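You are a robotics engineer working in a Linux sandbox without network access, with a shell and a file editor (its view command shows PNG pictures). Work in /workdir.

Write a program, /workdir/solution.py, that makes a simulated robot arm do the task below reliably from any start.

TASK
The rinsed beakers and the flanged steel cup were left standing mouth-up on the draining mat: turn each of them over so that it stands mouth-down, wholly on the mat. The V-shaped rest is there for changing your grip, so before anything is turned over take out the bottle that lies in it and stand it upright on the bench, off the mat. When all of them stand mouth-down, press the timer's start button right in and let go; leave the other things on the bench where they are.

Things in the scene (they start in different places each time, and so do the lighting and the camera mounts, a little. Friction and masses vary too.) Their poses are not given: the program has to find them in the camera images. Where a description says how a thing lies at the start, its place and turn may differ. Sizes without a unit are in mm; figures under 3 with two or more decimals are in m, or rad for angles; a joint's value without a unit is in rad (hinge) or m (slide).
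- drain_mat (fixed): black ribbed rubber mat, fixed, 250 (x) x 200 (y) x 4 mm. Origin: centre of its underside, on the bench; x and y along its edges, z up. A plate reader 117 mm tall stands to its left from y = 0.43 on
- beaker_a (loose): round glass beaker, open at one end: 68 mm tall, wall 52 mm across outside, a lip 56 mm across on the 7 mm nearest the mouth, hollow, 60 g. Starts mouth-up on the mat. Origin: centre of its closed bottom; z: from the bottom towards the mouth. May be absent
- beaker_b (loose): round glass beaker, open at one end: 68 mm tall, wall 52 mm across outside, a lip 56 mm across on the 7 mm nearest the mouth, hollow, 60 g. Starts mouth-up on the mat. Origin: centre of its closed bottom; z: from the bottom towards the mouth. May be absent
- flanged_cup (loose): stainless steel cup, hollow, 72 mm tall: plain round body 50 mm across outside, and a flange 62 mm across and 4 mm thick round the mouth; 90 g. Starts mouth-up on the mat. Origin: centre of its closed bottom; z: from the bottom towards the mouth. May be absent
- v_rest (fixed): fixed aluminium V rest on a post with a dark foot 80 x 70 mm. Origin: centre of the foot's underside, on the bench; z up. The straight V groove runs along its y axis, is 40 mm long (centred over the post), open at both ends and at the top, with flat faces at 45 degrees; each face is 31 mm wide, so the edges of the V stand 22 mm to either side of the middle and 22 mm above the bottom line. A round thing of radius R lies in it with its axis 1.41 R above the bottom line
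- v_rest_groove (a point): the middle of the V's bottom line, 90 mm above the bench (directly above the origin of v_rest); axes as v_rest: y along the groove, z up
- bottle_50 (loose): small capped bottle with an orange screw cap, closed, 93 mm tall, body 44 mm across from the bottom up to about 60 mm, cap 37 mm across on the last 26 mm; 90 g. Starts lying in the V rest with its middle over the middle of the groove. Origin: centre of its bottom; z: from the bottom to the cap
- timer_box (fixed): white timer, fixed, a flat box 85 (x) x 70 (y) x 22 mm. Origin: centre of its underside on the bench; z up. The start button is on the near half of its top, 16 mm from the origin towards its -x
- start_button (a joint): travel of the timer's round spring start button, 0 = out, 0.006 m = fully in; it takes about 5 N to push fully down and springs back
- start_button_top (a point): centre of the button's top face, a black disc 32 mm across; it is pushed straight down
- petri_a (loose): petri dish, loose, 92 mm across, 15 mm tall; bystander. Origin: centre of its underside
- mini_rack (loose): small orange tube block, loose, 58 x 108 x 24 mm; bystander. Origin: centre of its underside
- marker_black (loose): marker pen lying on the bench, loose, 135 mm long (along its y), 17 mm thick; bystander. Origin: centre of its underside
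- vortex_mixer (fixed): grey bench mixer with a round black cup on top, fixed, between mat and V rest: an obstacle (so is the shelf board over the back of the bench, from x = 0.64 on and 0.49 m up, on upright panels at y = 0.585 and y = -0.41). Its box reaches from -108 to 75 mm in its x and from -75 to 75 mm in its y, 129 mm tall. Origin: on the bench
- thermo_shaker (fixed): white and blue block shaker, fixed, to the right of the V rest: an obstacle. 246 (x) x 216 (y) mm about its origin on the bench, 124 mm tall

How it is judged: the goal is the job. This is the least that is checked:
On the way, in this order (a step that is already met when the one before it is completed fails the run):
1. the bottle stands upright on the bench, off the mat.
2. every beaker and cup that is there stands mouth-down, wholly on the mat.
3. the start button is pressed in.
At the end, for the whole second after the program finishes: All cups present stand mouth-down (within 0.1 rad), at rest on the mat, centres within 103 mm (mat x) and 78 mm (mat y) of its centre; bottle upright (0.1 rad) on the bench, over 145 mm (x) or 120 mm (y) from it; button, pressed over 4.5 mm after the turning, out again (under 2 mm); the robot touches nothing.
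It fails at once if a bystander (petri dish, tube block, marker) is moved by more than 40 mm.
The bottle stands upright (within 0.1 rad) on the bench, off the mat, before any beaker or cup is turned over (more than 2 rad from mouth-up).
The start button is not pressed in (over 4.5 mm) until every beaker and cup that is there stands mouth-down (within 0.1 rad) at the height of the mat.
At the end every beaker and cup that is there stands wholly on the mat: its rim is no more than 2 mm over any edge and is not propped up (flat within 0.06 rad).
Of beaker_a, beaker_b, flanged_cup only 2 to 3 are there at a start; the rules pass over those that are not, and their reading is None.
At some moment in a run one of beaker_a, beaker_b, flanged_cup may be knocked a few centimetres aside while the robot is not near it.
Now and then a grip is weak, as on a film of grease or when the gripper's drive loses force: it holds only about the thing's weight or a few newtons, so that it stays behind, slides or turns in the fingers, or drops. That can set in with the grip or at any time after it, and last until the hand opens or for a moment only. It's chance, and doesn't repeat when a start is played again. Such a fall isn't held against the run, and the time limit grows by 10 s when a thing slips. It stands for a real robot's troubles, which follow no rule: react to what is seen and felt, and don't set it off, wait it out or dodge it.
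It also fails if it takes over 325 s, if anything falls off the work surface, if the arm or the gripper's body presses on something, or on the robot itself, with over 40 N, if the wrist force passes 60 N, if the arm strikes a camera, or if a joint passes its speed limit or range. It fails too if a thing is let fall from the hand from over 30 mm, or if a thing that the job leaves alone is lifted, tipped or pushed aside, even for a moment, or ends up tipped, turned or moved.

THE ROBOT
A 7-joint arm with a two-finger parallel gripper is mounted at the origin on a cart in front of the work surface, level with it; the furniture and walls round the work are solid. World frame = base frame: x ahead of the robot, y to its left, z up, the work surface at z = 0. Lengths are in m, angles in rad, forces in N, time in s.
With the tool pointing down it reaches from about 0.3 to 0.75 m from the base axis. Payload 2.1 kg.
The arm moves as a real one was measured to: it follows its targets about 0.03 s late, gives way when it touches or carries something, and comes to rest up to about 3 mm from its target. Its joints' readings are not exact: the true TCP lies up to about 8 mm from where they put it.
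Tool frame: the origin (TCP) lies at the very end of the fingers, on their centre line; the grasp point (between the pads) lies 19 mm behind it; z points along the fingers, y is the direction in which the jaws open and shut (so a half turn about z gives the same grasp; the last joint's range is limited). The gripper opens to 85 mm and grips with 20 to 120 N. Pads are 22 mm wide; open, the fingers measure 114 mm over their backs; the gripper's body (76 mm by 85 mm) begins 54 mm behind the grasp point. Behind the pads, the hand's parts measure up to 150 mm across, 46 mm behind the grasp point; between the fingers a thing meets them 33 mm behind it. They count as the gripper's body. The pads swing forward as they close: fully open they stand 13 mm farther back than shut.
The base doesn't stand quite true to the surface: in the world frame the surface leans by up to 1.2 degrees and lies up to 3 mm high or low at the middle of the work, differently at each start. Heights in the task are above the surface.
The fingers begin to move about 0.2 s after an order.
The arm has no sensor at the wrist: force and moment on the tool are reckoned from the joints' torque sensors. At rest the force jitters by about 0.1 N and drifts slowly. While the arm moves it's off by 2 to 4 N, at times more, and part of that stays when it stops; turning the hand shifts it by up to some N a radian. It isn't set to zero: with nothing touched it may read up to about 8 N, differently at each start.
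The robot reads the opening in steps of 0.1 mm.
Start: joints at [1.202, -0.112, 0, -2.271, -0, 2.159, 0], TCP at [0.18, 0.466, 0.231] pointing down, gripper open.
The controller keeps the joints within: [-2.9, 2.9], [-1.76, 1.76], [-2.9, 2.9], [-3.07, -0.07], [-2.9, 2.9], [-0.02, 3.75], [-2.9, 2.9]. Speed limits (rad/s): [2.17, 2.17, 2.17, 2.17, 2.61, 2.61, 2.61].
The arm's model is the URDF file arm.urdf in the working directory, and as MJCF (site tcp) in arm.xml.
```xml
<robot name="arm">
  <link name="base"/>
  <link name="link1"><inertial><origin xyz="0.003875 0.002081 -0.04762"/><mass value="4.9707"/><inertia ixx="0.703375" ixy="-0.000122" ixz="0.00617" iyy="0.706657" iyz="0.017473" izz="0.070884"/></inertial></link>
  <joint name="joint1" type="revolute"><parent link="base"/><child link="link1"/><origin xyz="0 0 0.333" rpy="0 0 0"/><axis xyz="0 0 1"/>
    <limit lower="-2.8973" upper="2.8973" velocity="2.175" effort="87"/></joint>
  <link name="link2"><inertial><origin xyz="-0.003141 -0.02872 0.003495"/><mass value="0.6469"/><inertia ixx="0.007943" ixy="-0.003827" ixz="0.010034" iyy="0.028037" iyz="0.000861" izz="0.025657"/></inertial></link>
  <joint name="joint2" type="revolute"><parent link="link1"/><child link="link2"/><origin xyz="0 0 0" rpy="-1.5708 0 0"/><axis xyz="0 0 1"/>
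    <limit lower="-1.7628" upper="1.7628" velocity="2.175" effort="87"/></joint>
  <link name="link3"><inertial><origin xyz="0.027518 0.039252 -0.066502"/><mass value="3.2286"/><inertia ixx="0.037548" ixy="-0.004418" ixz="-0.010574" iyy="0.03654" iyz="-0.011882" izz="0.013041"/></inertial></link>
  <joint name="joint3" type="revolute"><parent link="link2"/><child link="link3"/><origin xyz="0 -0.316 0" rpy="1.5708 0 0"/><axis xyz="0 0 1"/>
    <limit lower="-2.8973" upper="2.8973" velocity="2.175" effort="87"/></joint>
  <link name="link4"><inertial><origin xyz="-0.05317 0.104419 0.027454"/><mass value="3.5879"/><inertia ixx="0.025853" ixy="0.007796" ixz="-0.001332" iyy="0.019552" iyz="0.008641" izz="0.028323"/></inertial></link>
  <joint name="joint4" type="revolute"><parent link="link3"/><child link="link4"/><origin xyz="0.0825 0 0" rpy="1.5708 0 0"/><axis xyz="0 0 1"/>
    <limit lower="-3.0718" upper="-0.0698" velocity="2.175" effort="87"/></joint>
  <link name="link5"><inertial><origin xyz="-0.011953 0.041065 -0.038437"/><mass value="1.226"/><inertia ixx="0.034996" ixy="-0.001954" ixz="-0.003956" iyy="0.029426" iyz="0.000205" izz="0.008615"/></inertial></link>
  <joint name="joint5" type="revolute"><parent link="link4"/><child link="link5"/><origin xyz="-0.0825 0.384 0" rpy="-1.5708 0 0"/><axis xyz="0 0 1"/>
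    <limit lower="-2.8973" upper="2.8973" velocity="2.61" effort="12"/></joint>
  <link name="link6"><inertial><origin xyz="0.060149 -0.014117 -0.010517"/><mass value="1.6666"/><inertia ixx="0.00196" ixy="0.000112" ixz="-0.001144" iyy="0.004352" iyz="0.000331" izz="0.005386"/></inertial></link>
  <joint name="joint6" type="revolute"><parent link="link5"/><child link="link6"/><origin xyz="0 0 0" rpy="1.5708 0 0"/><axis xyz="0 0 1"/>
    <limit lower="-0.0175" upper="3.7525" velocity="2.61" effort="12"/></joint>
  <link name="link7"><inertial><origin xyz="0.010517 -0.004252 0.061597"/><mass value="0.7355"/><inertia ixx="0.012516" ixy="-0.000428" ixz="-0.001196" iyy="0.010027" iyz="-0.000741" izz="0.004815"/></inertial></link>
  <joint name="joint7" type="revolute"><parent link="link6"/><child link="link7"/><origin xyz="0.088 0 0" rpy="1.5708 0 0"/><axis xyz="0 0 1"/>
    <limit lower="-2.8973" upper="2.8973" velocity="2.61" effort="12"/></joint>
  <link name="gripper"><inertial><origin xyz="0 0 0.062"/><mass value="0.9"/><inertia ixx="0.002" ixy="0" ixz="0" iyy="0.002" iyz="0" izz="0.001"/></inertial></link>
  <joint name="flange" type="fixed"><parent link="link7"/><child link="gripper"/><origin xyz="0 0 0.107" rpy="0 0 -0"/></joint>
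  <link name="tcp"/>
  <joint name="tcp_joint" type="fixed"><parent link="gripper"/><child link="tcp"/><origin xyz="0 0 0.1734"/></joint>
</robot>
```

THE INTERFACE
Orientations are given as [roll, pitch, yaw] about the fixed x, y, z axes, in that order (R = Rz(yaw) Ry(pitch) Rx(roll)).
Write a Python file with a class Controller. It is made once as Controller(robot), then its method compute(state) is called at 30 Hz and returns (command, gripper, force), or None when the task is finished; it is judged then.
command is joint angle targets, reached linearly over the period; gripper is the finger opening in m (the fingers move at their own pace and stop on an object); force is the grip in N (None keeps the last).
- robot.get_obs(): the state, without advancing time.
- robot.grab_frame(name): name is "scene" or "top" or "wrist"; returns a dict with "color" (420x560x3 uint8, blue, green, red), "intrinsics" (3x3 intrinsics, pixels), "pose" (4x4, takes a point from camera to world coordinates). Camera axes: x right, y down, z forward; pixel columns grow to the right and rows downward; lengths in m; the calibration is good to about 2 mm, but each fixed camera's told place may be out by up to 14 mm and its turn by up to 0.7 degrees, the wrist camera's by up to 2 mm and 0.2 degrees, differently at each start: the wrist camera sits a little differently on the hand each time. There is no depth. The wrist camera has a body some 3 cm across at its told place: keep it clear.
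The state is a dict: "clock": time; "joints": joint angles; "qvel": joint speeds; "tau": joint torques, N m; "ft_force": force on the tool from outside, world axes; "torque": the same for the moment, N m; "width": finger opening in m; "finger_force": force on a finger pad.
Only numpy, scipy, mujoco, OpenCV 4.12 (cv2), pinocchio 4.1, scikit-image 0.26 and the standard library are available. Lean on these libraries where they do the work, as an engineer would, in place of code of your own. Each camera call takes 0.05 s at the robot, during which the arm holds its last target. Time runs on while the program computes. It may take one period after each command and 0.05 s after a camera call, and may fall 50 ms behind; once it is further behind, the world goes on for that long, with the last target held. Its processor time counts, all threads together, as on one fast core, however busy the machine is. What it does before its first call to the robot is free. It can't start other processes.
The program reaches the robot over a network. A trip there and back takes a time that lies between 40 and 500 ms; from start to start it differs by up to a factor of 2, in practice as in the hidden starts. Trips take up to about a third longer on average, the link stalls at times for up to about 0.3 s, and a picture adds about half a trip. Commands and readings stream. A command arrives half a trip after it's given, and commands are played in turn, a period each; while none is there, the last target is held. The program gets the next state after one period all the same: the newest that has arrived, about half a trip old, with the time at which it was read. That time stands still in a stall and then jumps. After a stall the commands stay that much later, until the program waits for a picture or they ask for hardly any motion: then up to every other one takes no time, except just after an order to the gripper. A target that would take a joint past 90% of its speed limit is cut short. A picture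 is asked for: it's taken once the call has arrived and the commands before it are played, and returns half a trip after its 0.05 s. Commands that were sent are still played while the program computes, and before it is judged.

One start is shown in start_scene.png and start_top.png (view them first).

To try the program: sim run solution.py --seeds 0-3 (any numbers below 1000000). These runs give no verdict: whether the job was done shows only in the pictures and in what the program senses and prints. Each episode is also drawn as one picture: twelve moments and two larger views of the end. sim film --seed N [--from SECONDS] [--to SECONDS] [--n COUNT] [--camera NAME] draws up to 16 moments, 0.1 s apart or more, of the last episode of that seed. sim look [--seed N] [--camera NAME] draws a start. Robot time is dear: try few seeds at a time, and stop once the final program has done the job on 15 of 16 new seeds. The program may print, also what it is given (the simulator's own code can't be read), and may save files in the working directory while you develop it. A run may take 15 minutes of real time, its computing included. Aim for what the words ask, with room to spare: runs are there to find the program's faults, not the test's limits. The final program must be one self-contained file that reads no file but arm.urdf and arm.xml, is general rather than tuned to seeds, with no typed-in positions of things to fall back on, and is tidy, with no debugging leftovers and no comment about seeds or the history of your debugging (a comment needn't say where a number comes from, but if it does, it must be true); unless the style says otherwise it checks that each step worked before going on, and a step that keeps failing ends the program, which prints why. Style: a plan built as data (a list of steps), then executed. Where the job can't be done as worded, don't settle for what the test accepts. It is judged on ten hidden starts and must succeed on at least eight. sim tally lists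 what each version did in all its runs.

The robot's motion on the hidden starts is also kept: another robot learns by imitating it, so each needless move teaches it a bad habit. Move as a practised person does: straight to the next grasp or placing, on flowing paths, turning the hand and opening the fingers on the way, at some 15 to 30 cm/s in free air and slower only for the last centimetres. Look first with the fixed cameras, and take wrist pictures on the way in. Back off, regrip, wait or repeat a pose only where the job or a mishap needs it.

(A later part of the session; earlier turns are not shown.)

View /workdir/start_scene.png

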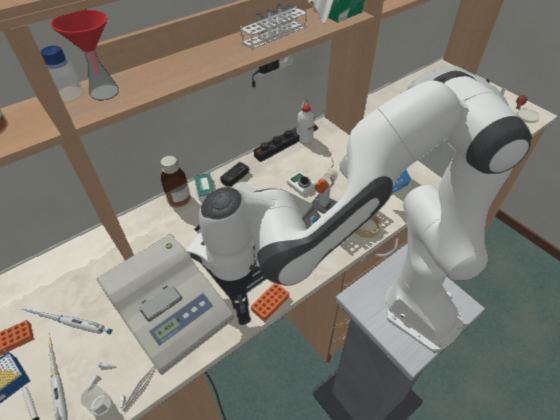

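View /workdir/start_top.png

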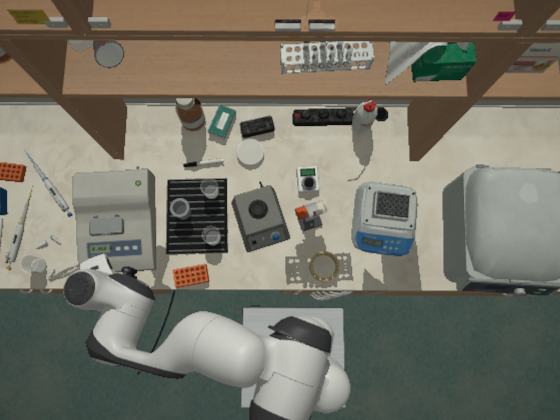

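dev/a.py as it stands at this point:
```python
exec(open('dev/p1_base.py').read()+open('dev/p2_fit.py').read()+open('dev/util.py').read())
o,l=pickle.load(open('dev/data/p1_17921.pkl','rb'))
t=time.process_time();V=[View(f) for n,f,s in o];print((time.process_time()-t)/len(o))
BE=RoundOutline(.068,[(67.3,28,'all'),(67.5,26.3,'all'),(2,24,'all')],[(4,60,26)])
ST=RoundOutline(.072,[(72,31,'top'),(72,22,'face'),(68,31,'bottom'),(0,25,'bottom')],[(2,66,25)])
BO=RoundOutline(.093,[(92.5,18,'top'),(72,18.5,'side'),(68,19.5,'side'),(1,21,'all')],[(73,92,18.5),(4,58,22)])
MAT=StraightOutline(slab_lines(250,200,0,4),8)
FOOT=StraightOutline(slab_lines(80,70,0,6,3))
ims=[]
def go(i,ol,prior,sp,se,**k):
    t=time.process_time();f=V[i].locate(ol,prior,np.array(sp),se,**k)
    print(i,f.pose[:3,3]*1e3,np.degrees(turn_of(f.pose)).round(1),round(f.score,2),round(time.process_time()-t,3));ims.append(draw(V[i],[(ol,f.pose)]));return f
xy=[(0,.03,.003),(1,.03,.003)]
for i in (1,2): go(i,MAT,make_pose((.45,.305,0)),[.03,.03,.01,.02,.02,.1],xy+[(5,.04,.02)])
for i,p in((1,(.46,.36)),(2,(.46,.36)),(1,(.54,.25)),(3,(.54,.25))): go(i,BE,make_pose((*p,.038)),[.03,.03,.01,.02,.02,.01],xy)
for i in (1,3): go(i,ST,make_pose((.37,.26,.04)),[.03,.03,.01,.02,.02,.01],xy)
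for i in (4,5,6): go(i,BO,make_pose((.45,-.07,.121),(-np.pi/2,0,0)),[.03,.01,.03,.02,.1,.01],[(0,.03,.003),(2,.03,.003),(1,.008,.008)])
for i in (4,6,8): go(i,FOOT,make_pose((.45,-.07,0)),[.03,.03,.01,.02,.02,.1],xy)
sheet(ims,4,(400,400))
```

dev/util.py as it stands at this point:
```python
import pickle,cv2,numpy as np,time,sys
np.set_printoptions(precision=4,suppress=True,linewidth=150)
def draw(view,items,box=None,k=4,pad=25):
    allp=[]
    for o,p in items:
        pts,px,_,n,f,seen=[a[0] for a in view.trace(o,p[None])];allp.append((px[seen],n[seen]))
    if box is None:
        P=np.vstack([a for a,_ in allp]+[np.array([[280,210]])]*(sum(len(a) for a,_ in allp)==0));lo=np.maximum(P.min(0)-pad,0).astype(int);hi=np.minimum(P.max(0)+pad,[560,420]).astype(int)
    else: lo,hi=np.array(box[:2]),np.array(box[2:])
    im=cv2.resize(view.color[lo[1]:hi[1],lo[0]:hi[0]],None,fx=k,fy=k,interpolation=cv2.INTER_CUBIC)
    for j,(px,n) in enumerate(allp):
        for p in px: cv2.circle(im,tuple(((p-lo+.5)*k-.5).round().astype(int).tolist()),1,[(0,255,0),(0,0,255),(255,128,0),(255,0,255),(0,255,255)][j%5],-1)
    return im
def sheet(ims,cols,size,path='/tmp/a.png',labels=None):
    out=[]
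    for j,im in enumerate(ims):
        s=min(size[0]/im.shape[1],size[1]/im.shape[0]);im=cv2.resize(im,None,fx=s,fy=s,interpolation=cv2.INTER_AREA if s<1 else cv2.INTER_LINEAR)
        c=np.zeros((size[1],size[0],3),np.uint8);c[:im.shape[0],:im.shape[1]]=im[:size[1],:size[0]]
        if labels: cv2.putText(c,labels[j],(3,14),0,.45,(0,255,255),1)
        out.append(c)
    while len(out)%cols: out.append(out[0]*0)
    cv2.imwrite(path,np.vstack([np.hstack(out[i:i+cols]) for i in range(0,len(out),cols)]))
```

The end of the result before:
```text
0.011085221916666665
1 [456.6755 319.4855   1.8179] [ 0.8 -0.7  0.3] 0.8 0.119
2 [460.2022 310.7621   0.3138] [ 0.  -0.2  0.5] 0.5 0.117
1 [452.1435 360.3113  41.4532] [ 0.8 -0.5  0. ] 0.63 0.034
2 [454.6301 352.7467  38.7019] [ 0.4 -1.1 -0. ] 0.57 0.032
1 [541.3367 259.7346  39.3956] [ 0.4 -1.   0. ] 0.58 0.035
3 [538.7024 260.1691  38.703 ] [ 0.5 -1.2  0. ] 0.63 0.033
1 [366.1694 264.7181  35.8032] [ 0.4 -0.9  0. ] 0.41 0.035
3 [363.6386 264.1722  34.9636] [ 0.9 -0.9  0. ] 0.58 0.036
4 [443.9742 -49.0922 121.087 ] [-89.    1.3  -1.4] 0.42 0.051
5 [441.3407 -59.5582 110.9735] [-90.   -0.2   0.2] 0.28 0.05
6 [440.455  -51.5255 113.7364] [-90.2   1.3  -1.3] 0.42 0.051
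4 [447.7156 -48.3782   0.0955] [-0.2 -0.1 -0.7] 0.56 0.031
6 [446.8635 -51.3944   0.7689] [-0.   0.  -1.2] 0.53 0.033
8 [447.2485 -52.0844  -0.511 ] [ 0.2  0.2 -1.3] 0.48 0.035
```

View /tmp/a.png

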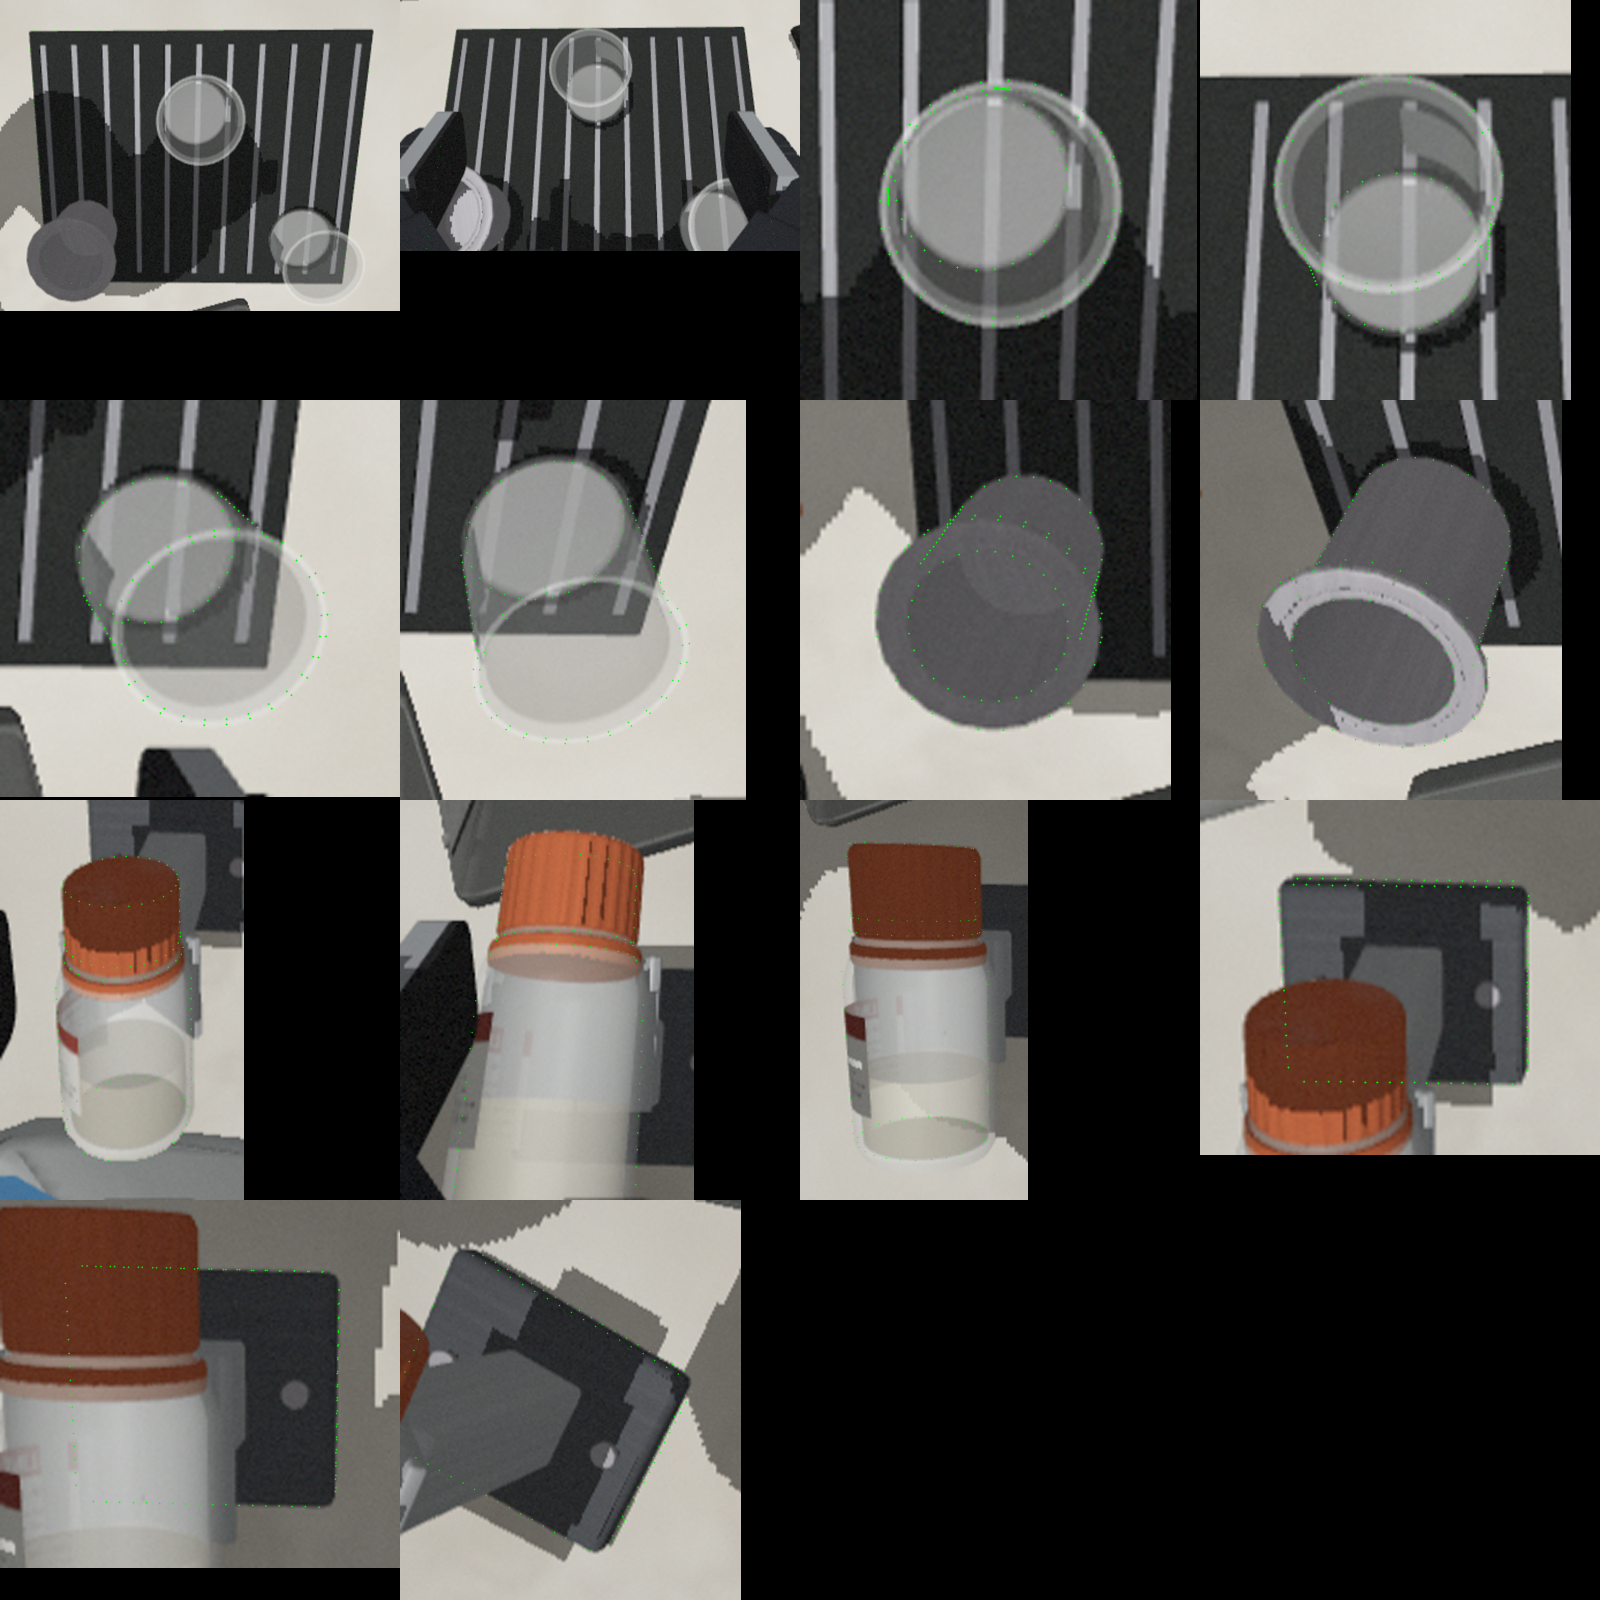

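```bash
cd /workdir; cat > dev/a.py <<'E'
exec(open('dev/p1_base.py').read()+open('dev/p2_fit.py').read()+open('dev/util.py').read())
o,l=pickle.load(open('dev/data/p1_17921.pkl','rb'))
V=[View(f) for n,f,s in o]
m=mujoco.MjModel.from_xml_path('arm.xml');d=mujoco.MjData(m)
for n,f,s in o[1:5]:
    d.qpos[:]=s['joints'];mujoco.mj_kinematics(m,d);T=np.eye(4);T[:3,:3]=d.site_xmat[0].reshape(3,3);T[:3,3]=d.site_xpos[0]
    X=np.linalg.inv(T)@f['pose'];print(X[:3,3],turn_of(X))
xy=[(0,.03,.003),(1,.03,.003)]
for th in (4,6,8,10):
  FOOT=StraightOutline(slab_lines(80,70,0,th,3))
  print(th,[ (lambda f:(np.round(f.pose[:3,3]*1e3,1),round(f.score,2)))(V[i].locate(FOOT,make_pose((.45,-.07,0)),np.array([.03,.03,.01,.02,.02,.1]),xy)) for i in (4,6,8)])
# profile of the bottle: rectify the plane through the axis facing the camera
ims=[]
for i,p in ((6,(.4465,-.0515,.121)),(4,(.4475,-.0485,.121))):
    P=make_pose(p,(0,0,np.radians(-1)))@make_pose(turn=(-np.pi/2,0,0));a=P[:3,2];e=V[i].eye-P[:3,3];n=unit(e-a*(e@a));s=np.cross(a,n)
    H,Rr=np.meshgrid(np.arange(105,-10,-.125),np.arange(-32,32,.125),indexing='ij')
    X=P[:3,3]+a*(H[...,None]-46.5)*1e-3+s*Rr[...,None]*1e-3
    uv=V[i].project(X).astype('f');im=cv2.remap(V[i].color,uv,None,cv2.INTER_CUBIC)
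    for h in range(0,101,10):
        for r in range(-30,31,10): cv2.circle(im,((r+32)*8,(105-h)*8),2,(0,255,0),-1)
    ims.append(im)
    X=P[:3,3]+a*(H[...,None]-46.5)*1e-3+(s*np.sin(Rr/18)[...,None]+n*np.cos(Rr/18)[...,None])*.018
    if i==6:
        uv=V[i].project(X).astype('f');im=cv2.remap(V[i].color,uv,None,cv2.INTER_CUBIC)
        for h in range(0,101,10):
            for r in range(-30,31,10): cv2.circle(im,((r+32)*8,(105-h)*8),2,(0,255,0),-1)
        ims.append(im)
cv2.imwrite('/tmp/a.png',np.hstack(ims))
E
OMP_NUM_THREADS=1 python3 dev/a.py
```

View /tmp/a.png

```text
[-0.0748 -0.0033 -0.1425] [-0.2322  0.2316 -1.559 ]
[-0.0748 -0.0033 -0.1425] [-0.2322  0.2316 -1.559 ]
[-0.0748 -0.0033 -0.1425] [-0.2322  0.2316 -1.559 ]
[-0.0748 -0.0033 -0.1425] [-0.2322  0.2316 -1.559 ]
4 [(array([447.7, -48.3,   2.1]), 0.61), (array([446.9, -51.4,   2.6]), 0.53), (array([447.7, -51.5,   2.3]), 0.52)]
6 [(array([447.7, -48.4,   0.1]), 0.56), (array([446.9, -51.4,   0.8]), 0.53), (array([447.2, -52.1,  -0.5]), 0.48)]
8 [(array([447.6, -49.1,  -2.6]), 0.53), (array([446.8, -51.4,  -1.1]), 0.53), (array([446.8, -52.7,  -3.5]), 0.44)]
10 [(array([447.7, -48. ,  -3.5]), 0.53), (array([446.8, -51.4,  -2.9]), 0.53), (array([445.8, -53.2,  -6.9]), 0.41)]
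```

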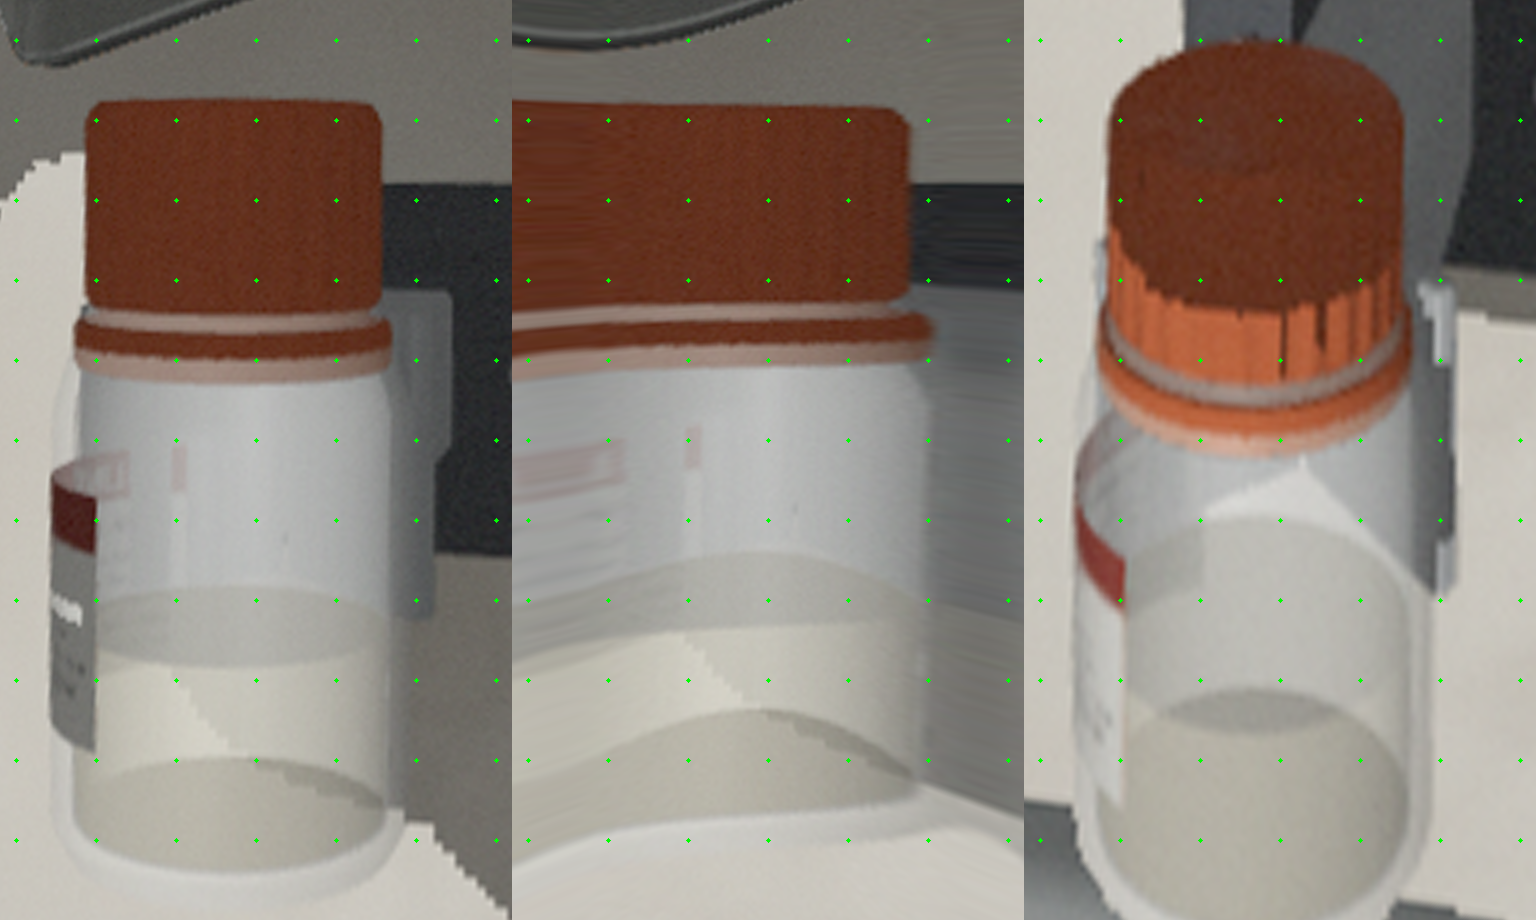

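```bash
cd /workdir; cat >> dev/util.py <<'E'
def rect(view,P,z,half,k,g=10):
    X,Y=np.meshgrid(np.arange(half,-half,-1/k),np.arange(half,-half,-1/k),indexing='ij')
    uv=view.project(apply(P,np.stack([X,Y,X*0+z],-1)*1e-3)).astype('f');im=cv2.remap(view.color,uv,None,cv2.INTER_CUBIC)
    n=int(half//g)
    for a in range(-n,n+1):
        for b in range(-n,n+1): cv2.circle(im,(int((half-a*g)*k),int((half-b*g)*k)),3 if a==0 or b==0 else 1,(0,0,255),-1)
    return im
E
cat > dev/a.py <<'E'
exec(open('dev/p1_base.py').read()+open('dev/p2_fit.py').read()+open('dev/util.py').read())
o,l=pickle.load(open('dev/data/p1_17921.pkl','rb'))
V=[View(f) for n,f,s in o]
def tri(*obs):
    A=np.zeros((3,3));b=np.zeros(3)
    for i,u,v in obs:
        r=unit(np.linalg.solve(V[i].matrix,[u,v,1]));M=np.eye(3)-np.outer(r,r);A+=M;b+=M@V[i].eye
    return np.linalg.solve(A,b)*1e3
c=lambda i,x,y:(i,(x%840)/1.5,(y%630)/1.5)
print('btn',tri(c(4,1358,1035),c(6,1418,185),c(8,1171,1011)))
print('disp',tri(c(4,1419,1022),c(6,1492,178),c(8,1252,1033)))
print('cup',tri(c(4,1130,782),c(5,325,138),c(3,387,1110)))
print('knob',tri(c(4,1003,884),c(5,174,299)))
print('corner',tri(c(4,1318,858),c(5,500,238)),tri(c(4,1057,938),c(5,222,320)),tri(c(4,952,697),c(5,185,115)))
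T=make_pose((.587,-.043,0),(0,0,0))
ims=[rect(V[6],T,22,52,5),rect(V[6],T,30,52,5),rect(V[4],T,22,52,5)]
M=make_pose((.465,.11,0),(0,0,.3))
ims+=[rect(V[4],M,90,130,2,20),rect(V[0],M,90,130,2,20),rect(V[0],make_pose((.45,-.32,0),(0,0,-.1)),80,173,1.5,20)]
sheet(ims,3,(520,520))
E
OMP_NUM_THREADS=1 python3 dev/a.py
```

View /tmp/a.png

```text
btn [568.3066 -42.7774  36.7229]
disp [607.9429 -40.9628  20.565 ]
cup [451.6785 110.3916 111.2399]
knob [369.5069  54.1778  51.6099]
corner [535.9586  73.3981  81.8428] [404.0891  31.5746  77.6382] [371.5859 145.8869  85.6656]
```

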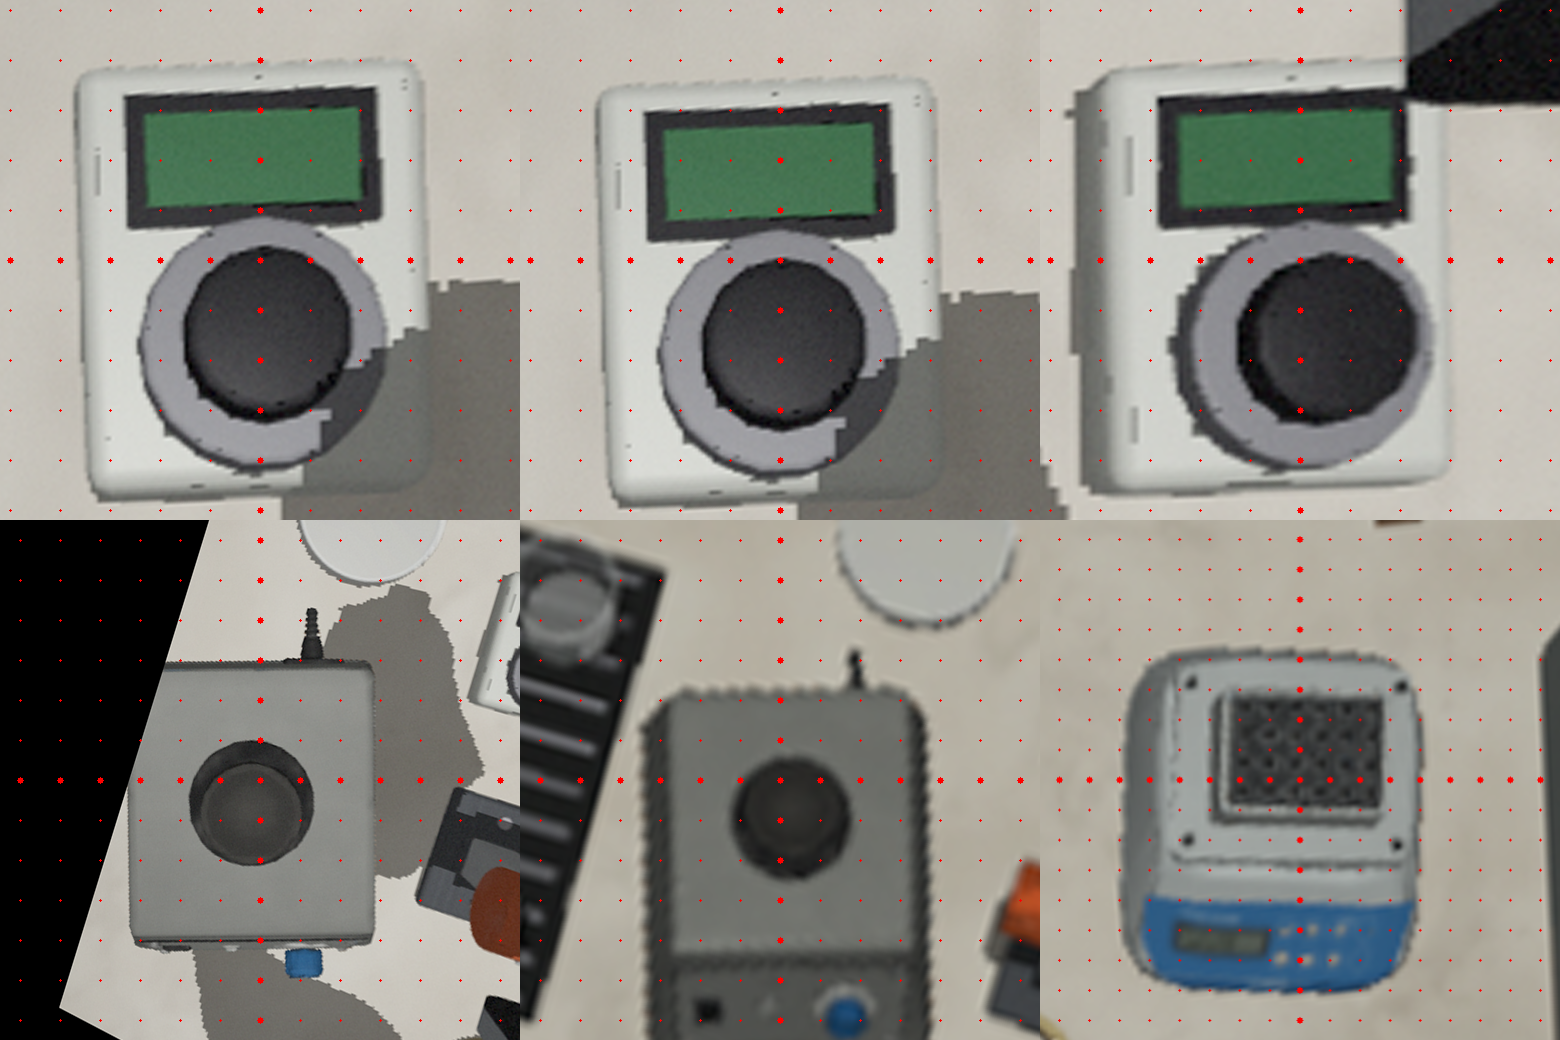

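```bash
cd /workdir; cat > dev/p3_things.py <<'E'

# ---------------------------------------------------------------------------------------------
# The things of the task
# ---------------------------------------------------------------------------------------------

@dataclass(frozen=True)
class Kind:
    """A kind of round, loose thing."""
    name: str
    length: float
    radius: float       # of the wall on which it lies
    grip_radius: float  # where it is gripped
    rim_radius: float   # the widest
    rim_start: float    # height above the bottom at which the rim begins
    middle: float       # height that goes over the middle of the V
    outline: RoundOutline


BEAKER = Kind("beaker", 68 * MM, 26 * MM, 26 * MM, 28 * MM, 61 * MM, 31 * MM, RoundOutline(
    68 * MM, [(67.3, 28, "all"), (67.5, 26.3, "all"), (2, 24, "all")], [(4, 60, 26)]))
STEEL_CUP = Kind("steel cup", 72 * MM, 25 * MM, 25 * MM, 31 * MM, 68 * MM, 36 * MM, RoundOutline(
    72 * MM, [(72, 31, "top"), (72, 22, "face"), (68, 31, "bottom"), (0, 25, "bottom")], [(2, 66, 25)]))
BOTTLE = Kind("bottle", 93 * MM, 22 * MM, 18.5 * MM, 22 * MM, 93 * MM, 46.5 * MM, RoundOutline(
    93 * MM, [(92.5, 17.8, "top"), (67.3, 18.3, "side"), (62, 19.7, "side"), (3, 19.5, "all")],
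    [(69, 92, 18.5), (6, 56, 22)]))
CAP_GRIP_HEIGHT = 79 * MM

MAT_SIZE = np.array([250, 200, 4]) * MM
MAT_OUTLINE = StraightOutline(slab_lines(250, 200, 0, 4), step=9)

GROOVE_HEIGHT = 90 * MM
FOOT_LINES = slab_lines(80, 70, 0, 5, corner=3)
GROOVE_LINES = [line for s in (-1, 1) for line in (
    ((22 * s, -20, 112), (22 * s, 20, 112), (-s, 0, 1), (s, 0, 1)),
    ((25 * s, -20, 109), (25 * s, 20, 109), (s, 0, -1), (s, 0, 1)),
    *(((0, y, 90), (22 * s, y, 112), (-s, 0, 1), (0, y, 0)) for y in (-20, 20)))]
REST_OUTLINE = JoinedOutline((StraightOutline(FOOT_LINES, step=6), np.eye(4)),
                             (StraightOutline(GROOVE_LINES, step=3), np.eye(4)))

BUTTON_TOP = np.array([-16, 0, 33]) * MM
BUTTON_TRAVEL = 6 * MM
TIMER_OUTLINE = JoinedOutline(
    (StraightOutline(slab_lines(85, 70, 22, 22, corner=6), step=8), np.eye(4)),
    (StraightOutline(slab_lines(26.5, 50, 23, 23) + slab_lines(19, 43, 23, 23)), make_pose((21 * MM, 0, 0))),
    (RoundOutline(0, [(33, 16, "all"), (26, 24, "all")], []), make_pose((-16 * MM, 0, 0))))
MIXER_OUTLINE = JoinedOutline(
    (StraightOutline(slab_lines(136, 122, 88, 88, corner=6), step=8), np.eye(4)),
    (RoundOutline(0, [(90, 31, "all")], []), np.eye(4)))
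SHAKER_OUTLINE = JoinedOutline(
    (StraightOutline(slab_lines(74, 98, 124, 124), step=8), make_pose((35 * MM, 0, 0))),
    (StraightOutline([((-58, -90, 75), (-58, 90, 75), UP, UP), ((-118, -60, 35), (-118, 60, 35), UP, UP)],
                     step=8), np.eye(4)))


def in_groove(kind, sense):
    """The pose, in the V rest's frame, of a thing lying in it with its top towards sense * y."""
    centre = (0, sense * (kind.length / 2 - kind.middle), GROOVE_HEIGHT + kind.radius * np.sqrt(2))
    return pose_from_axes(centre, (0, sense, 0), (1, 0, 0))


FULL_REST_OUTLINE = JoinedOutline((StraightOutline(FOOT_LINES), np.eye(4)),
                                  (BOTTLE.outline, in_groove(BOTTLE, 1)))


@dataclass(eq=False)
class Thing:
    """A loose thing. Its pose has the origin in the middle of its axis and z towards mouth or cap."""
    kind: Kind
    pose: np.ndarray
    place: str = "mat"          # "mat", "bench", "rest" or "hand"
    home: np.ndarray = field(default_factory=lambda: np.zeros(3))   # where it stood, in the mat's frame

    @property
    def position(self):
        return self.pose[:3, 3]

    @property
    def axis(self):
        return self.pose[:3, 2]


# ---------------------------------------------------------------------------------------------
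# Finding things in the top camera's picture
# ---------------------------------------------------------------------------------------------

REACH = (0.27, 0.74)
FLAT = np.array([30 * MM, 30 * MM, 0.1 * MM, 0.001, 0.001, 0.3])     # spread of a thing on a known plane


class BenchMap:
    """The top picture redrawn on the bench's plane, over the part that the arm can reach."""

    CELL = 2.5 * MM

    def __init__(self, view):
        self.view = view
        self.x, self.y = np.meshgrid(np.arange(0.15, 0.80, self.CELL), np.arange(-0.55, 0.55, self.CELL),
                                     indexing="ij")
        self.points = np.stack([self.x, self.y, 0 * self.x], -1)
        self.color = cv2.remap(view.color, view.project(self.points).astype(np.float32), None, cv2.INTER_LINEAR)
        self.grey = cv2.cvtColor(self.color, cv2.COLOR_BGR2GRAY).astype(np.float32)
        self.hue, self.saturation, _ = cv2.split(cv2.cvtColor(self.color, cv2.COLOR_BGR2HSV))
        distance = np.hypot(self.x, self.y)
        self.reachable = (distance > REACH[0]) & (distance < REACH[1]) & (self.x > 0.25)
        greys = self.grey[self.reachable]
        self.bench_color = np.median(self.color[self.reachable][greys > np.median(greys)], axis=0)

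    def cell(self, point):
        index = np.round((np.asarray(point)[..., :2] - self.points[0, 0, :2]) / self.CELL).astype(int)
        return tuple(np.moveaxis(np.clip(index, 0, np.array(self.x.shape) - 1), -1, 0))

    def patches(self, hues, areas, height):
        """Centres, taken at the given height, of the patches of that hue and area (in square mm)."""
        mask = (self.hue >= hues[0]) & (self.hue <= hues[1]) & (self.saturation > 75) & (self.grey > 25)
        mask = cv2.morphologyEx(mask.astype(np.uint8), cv2.MORPH_CLOSE, np.ones((3, 3), np.uint8))
        _, _, stats, centres = cv2.connectedComponentsWithStats(mask)
        cells = [(round(row), round(column)) for (column, row), area in zip(centres[1:], stats[1:, 4])
                 if areas[0] < area * (self.CELL / MM) ** 2 < areas[1]]
        return [self.view.on_plane(self.view.project(self.points[cell]), height)
                for cell in cells if self.reachable[cell]]

    def find_marked(self, name, outline, mark, hues, areas):
        """The pose of a thing on the bench that has a coloured mark at the point `mark` of its frame."""
        mark = np.array(mark) * MM
        nudges = np.array(list(itertools.product((-4 * MM, 0, 4 * MM), repeat=2)))
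        turns = np.array([make_pose(turn=UP * yaw) for yaw in np.arange(0, 360, 5) * DEG])
        fits = []
        for centre in self.patches(hues, areas, mark[2]):
            poses = np.repeat(turns, len(nudges), 0)
            poses[:, :3, 3] = centre - poses[:, :3, :3] @ mark
            poses[:, :2, 3] += np.tile(nudges, (len(turns), 1))
            pose = poses[np.argmax(self.view.scores(outline, poses, 0.8))]
            fits.append(self.view.refine(outline, pose, pose, FLAT, (2, 2, 1.5, 1.5)))
        if not fits:
            raise StepFailed(f"the {name} is not to be seen")
        return max(fits, key=lambda fit: fit.score).pose

    def find_mat(self):
        darkness = cv2.blur(self.grey, tuple(np.round(MAT_SIZE[1::-1] / self.CELL).astype(int)))
        cell = np.unravel_index(np.argmin(np.where(self.reachable, darkness, np.inf)), darkness.shape)
        fit = self.view.locate(MAT_OUTLINE, make_pose(self.points[cell]), FLAT, blur=1.0,
                               search=[(0, 12 * MM, 4 * MM), (1, 12 * MM, 4 * MM), (5, 15 * DEG, 2.5 * DEG)])
        if fit.score < 0.3:
            raise StepFailed("the mat is not to be seen")
        return fit.pose

    def spots_on_mat(self, mat):
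        """Where things stand on the mat: the bright patches that are left when the ribs are taken out."""
        local = np.abs(apply(np.linalg.inv(mat), self.points))
        inside = (local[..., 0] < MAT_SIZE[0] / 2 - 4 * MM) & (local[..., 1] < MAT_SIZE[1] / 2 - 4 * MM)
        plain = cv2.morphologyEx(self.grey, cv2.MORPH_OPEN, np.ones((5, 5), np.uint8))
        bright = (inside & (plain > np.median(plain[inside]) + 0.08 * self.bench_color.mean()))
        cover = cv2.GaussianBlur(bright.astype(np.float32), (0, 0), 15 * MM / self.CELL)
        peaks = (cover > 0.42) & (cover >= ndimage.maximum_filter(cover, round(60 * MM / self.CELL)))
        return [self.view.on_plane(self.view.project(point), 25 * MM) for point in self.points[peaks]]

    def free_room(self):
        """For each cell, the distance to anything that does not look like bare bench."""
        smooth = cv2.GaussianBlur(self.color.astype(np.float32), (0, 0), 0.8)
        level = self.bench_color.mean()
        odd = np.abs(smooth - self.bench_color).max(-1) > 0.17 * level
        edge = cv2.morphologyEx(self.grey, cv2.MORPH_GRADIENT, np.ones((3, 3), np.uint8)) > 0.05 * level
        return cv2.distanceTransform((~(odd | edge)).astype(np.uint8), cv2.DIST_L2, 5) * self.CELL


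def standing_pose(kind, point, support, mouth_up=True):
    """The pose of a thing that stands under the point on the x-y plane of the pose `support`."""
    local = apply(np.linalg.inv(support), point)
    return support @ make_pose((*local[:2], kind.length / 2), (0 if mouth_up else np.pi, 0, 0))


def mat_top(mat):
    return mat @ make_pose(UP * MAT_SIZE[2])


def find_cups(bench_map, mat):
    cups = []
    for spot in bench_map.spots_on_mat(mat):
        fits = {kind: bench_map.view.locate(kind.outline, standing_pose(kind, spot, mat_top(mat)), FLAT,
                                            [(0, 8 * MM, 2 * MM), (1, 8 * MM, 2 * MM)], blur=0.5, tries=1)
                for kind in (BEAKER, STEEL_CUP)}
        kind = max(fits, key=lambda k: fits[k].score)
        cups.append(Thing(kind, fits[kind].pose, "mat", apply(np.linalg.inv(mat), fits[kind].pose[:3, 3])))
    return cups


def find_fixtures(bench_map):
    orange, green, blue = (3, 16), (52, 76), (95, 115)
    return {
        "mat": bench_map.find_mat(),
        "rest": bench_map.find_marked("bottle", FULL_REST_OUTLINE, (0, 31, 128), orange, (600, 2600)),
        "timer": bench_map.find_marked("timer", TIMER_OUTLINE, (21, 0, 23), green, (400, 1500)),
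        "mixer": bench_map.find_marked("mixer", MIXER_OUTLINE, (-95, -28, 52), blue, (120, 900)),
        "shaker": bench_map.find_marked("shaker", SHAKER_OUTLINE, (-85, 0, 55), blue, (4000, 16000)),
    }

E
cat > dev/a.py <<'E'
exec(''.join(open('dev/'+n+'.py').read() for n in ('p1_base','p2_fit','p3_things','util')))
ims=[];L=[]
for i in range(16):
    f=pickle.load(open(f'dev/data/f{i}.pkl','rb'));t=time.process_time()
    v=View(f['top']);b=BenchMap(v);F=find_fixtures(b);cups=find_cups(b,F['mat']);room=b.free_room()
    L.append((F,[(c.kind.name,c.pose) for c in cups]))
    print(i,round(time.process_time()-t,2),*[(k[:3],*(p[:2,3]*1e3).round().astype(int).tolist(),round(azimuth_of(p[:3,0])/DEG)) for k,p in F.items()],[(c.kind.name[0],*(c.home[:2]*1e3).round().astype(int).tolist()) for c in cups])
    v.color=v.color.copy();px=v.project(b.points[room>.042]).round().astype(int);v.color[px[:,1],px[:,0],0]=255
    ims.append(draw(v,[(MAT_OUTLINE,F['mat']),(FULL_REST_OUTLINE,F['rest']),(TIMER_OUTLINE,F['timer']),(MIXER_OUTLINE,F['mixer']),(SHAKER_OUTLINE,F['shaker'])]+[(c.kind.outline,c.pose) for c in cups],(150,120,430,310),2))
pickle.dump(L,open('dev/data/layouts.pkl','wb'))
sheet(ims[:12],3,(560,380))
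E
OMP_NUM_THREADS=1 python3 dev/a.py
```

View /tmp/a.png

```text
0 0.19 ('mat', 473, 314, -4) ('res', 545, -106, 13) ('tim', 598, 13, 4) ('mix', 459, 110, 17) ('sha', 431, -299, -8) [('b', -76, -42), ('b', 82, -42)]
1 0.17 ('mat', 449, 340, 3) ('res', 439, -48, 0) ('tim', 562, -53, -13) ('mix', 442, 131, 18) ('sha', 419, -276, -7) [('b', -86, -54), ('s', 83, -60)]
2 0.23 ('mat', 466, 319, -3) ('res', 471, -108, 15) ('tim', 599, -113, -16) ('mix', 464, 115, 18) ('sha', 438, -295, -8) [('b', 0, 47), ('b', 79, -46)]
3 0.27 ('mat', 447, 301, 1) ('res', 437, -62, -1) ('tim', 577, -52, 2) ('mix', 450, 99, 18) ('sha', 426, -310, -7) [('s', -89, -51), ('b', -1, 44), ('b', 84, -57)]
4 0.22 ('mat', 462, 318, -4) ('res', 466, -94, 0) ('tim', 576, 3, 1) ('mix', 440, 116, 18) ('sha', 413, -291, -8) [('b', -80, -53), ('b', 1, 47), ('s', 88, -49)]
5 0.19 ('mat', 467, 312, -2) ('res', 530, -109, 17) ('tim', 576, 8, -2) ('mix', 449, 109, 17) ('sha', 421, -297, -8) [('b', -88, -52), ('s', -1, 48), ('b', 72, -42)]
6 0.24 ('mat', 460, 310, -1) ('res', 484, -120, -24) ('tim', 590, -15, 2) ('mix', 453, 107, 18) ('sha', 433, -304, -7) [('s', -74, -47), ('b', -12, 51), ('b', 85, -57)]
7 0.23 ('mat', 469, 322, -2) ('res', 509, -102, -29) ('tim', 589, 9, -6) ('mix', 456, 112, 18) ('sha', 433, -297, -8) [('s', -87, -45), ('b', -6, 42), ('b', 88, -50)]
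8 0.22 ('mat', 456, 314, 2) ('res', 478, -120, -19) ('tim', 560, -33, -12) ('mix', 453, 104, 18) ('sha', 428, -305, -7) [('s', -76, -52), ('b', -7, 36)]
9 0.25 ('mat', 486, 318, 1) ('res', 485, -58, 28) ('tim', 596, 31, -1) ('mix', 468, 117, 18) ('sha', 443, -292, -7) [('b', -76, -42), ('s', -13, 47), ('b', 73, -50)]
10 0.22 ('mat', 441, 320, -3) ('res', 535, -120, -9) ('tim', 551, -15, 0) ('mix', 451, 118, 18) ('sha', 426, -289, -7) [('b', 6, 46), ('b', 80, -42)]
11 0.23 ('mat', 428, 315, -3) ('res', 415, -62, 12) ('tim', 563, -20, -10) ('mix', 432, 112, 18) ('sha', 410, -296, -7) [('b', -86, -41), ('b', 8, 37), ('s', 90, -47)]
12 0.22 ('mat', 451, 329, -2) ('res', 426, -72, 20) ('tim', 573, -8, 14) ('mix', 452, 122, 18) ('sha', 425, -286, -8) [('b', -86, -57), ('b', -12, 36)]
13 0.24 ('mat', 473, 329, -2) ('res', 492, -58, -2) ('tim', 604, -121, -11) ('mix', 468, 121, 18) ('sha', 443, -290, -7) [('b', -87, -41), ('s', -11, 40), ('b', 91, -41)]
14 0.24 ('mat', 456, 333, 3) ('res', 536, -107, -1) ('tim', 559, 3, 2) ('mix', 448, 127, 19) ('sha', 428, -282, -7) [('s', -81, -49), ('b', 7, 47), ('b', 81, -48)]
15 0.24 ('mat', 464, 322, -3) ('res', 458, -75, 23) ('tim', 561, 0, 8) ('mix', 450, 119, 18) ('sha', 426, -290, -7) [('b', -81, -58), ('s', 3, 48), ('b', 81, -42)]
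```

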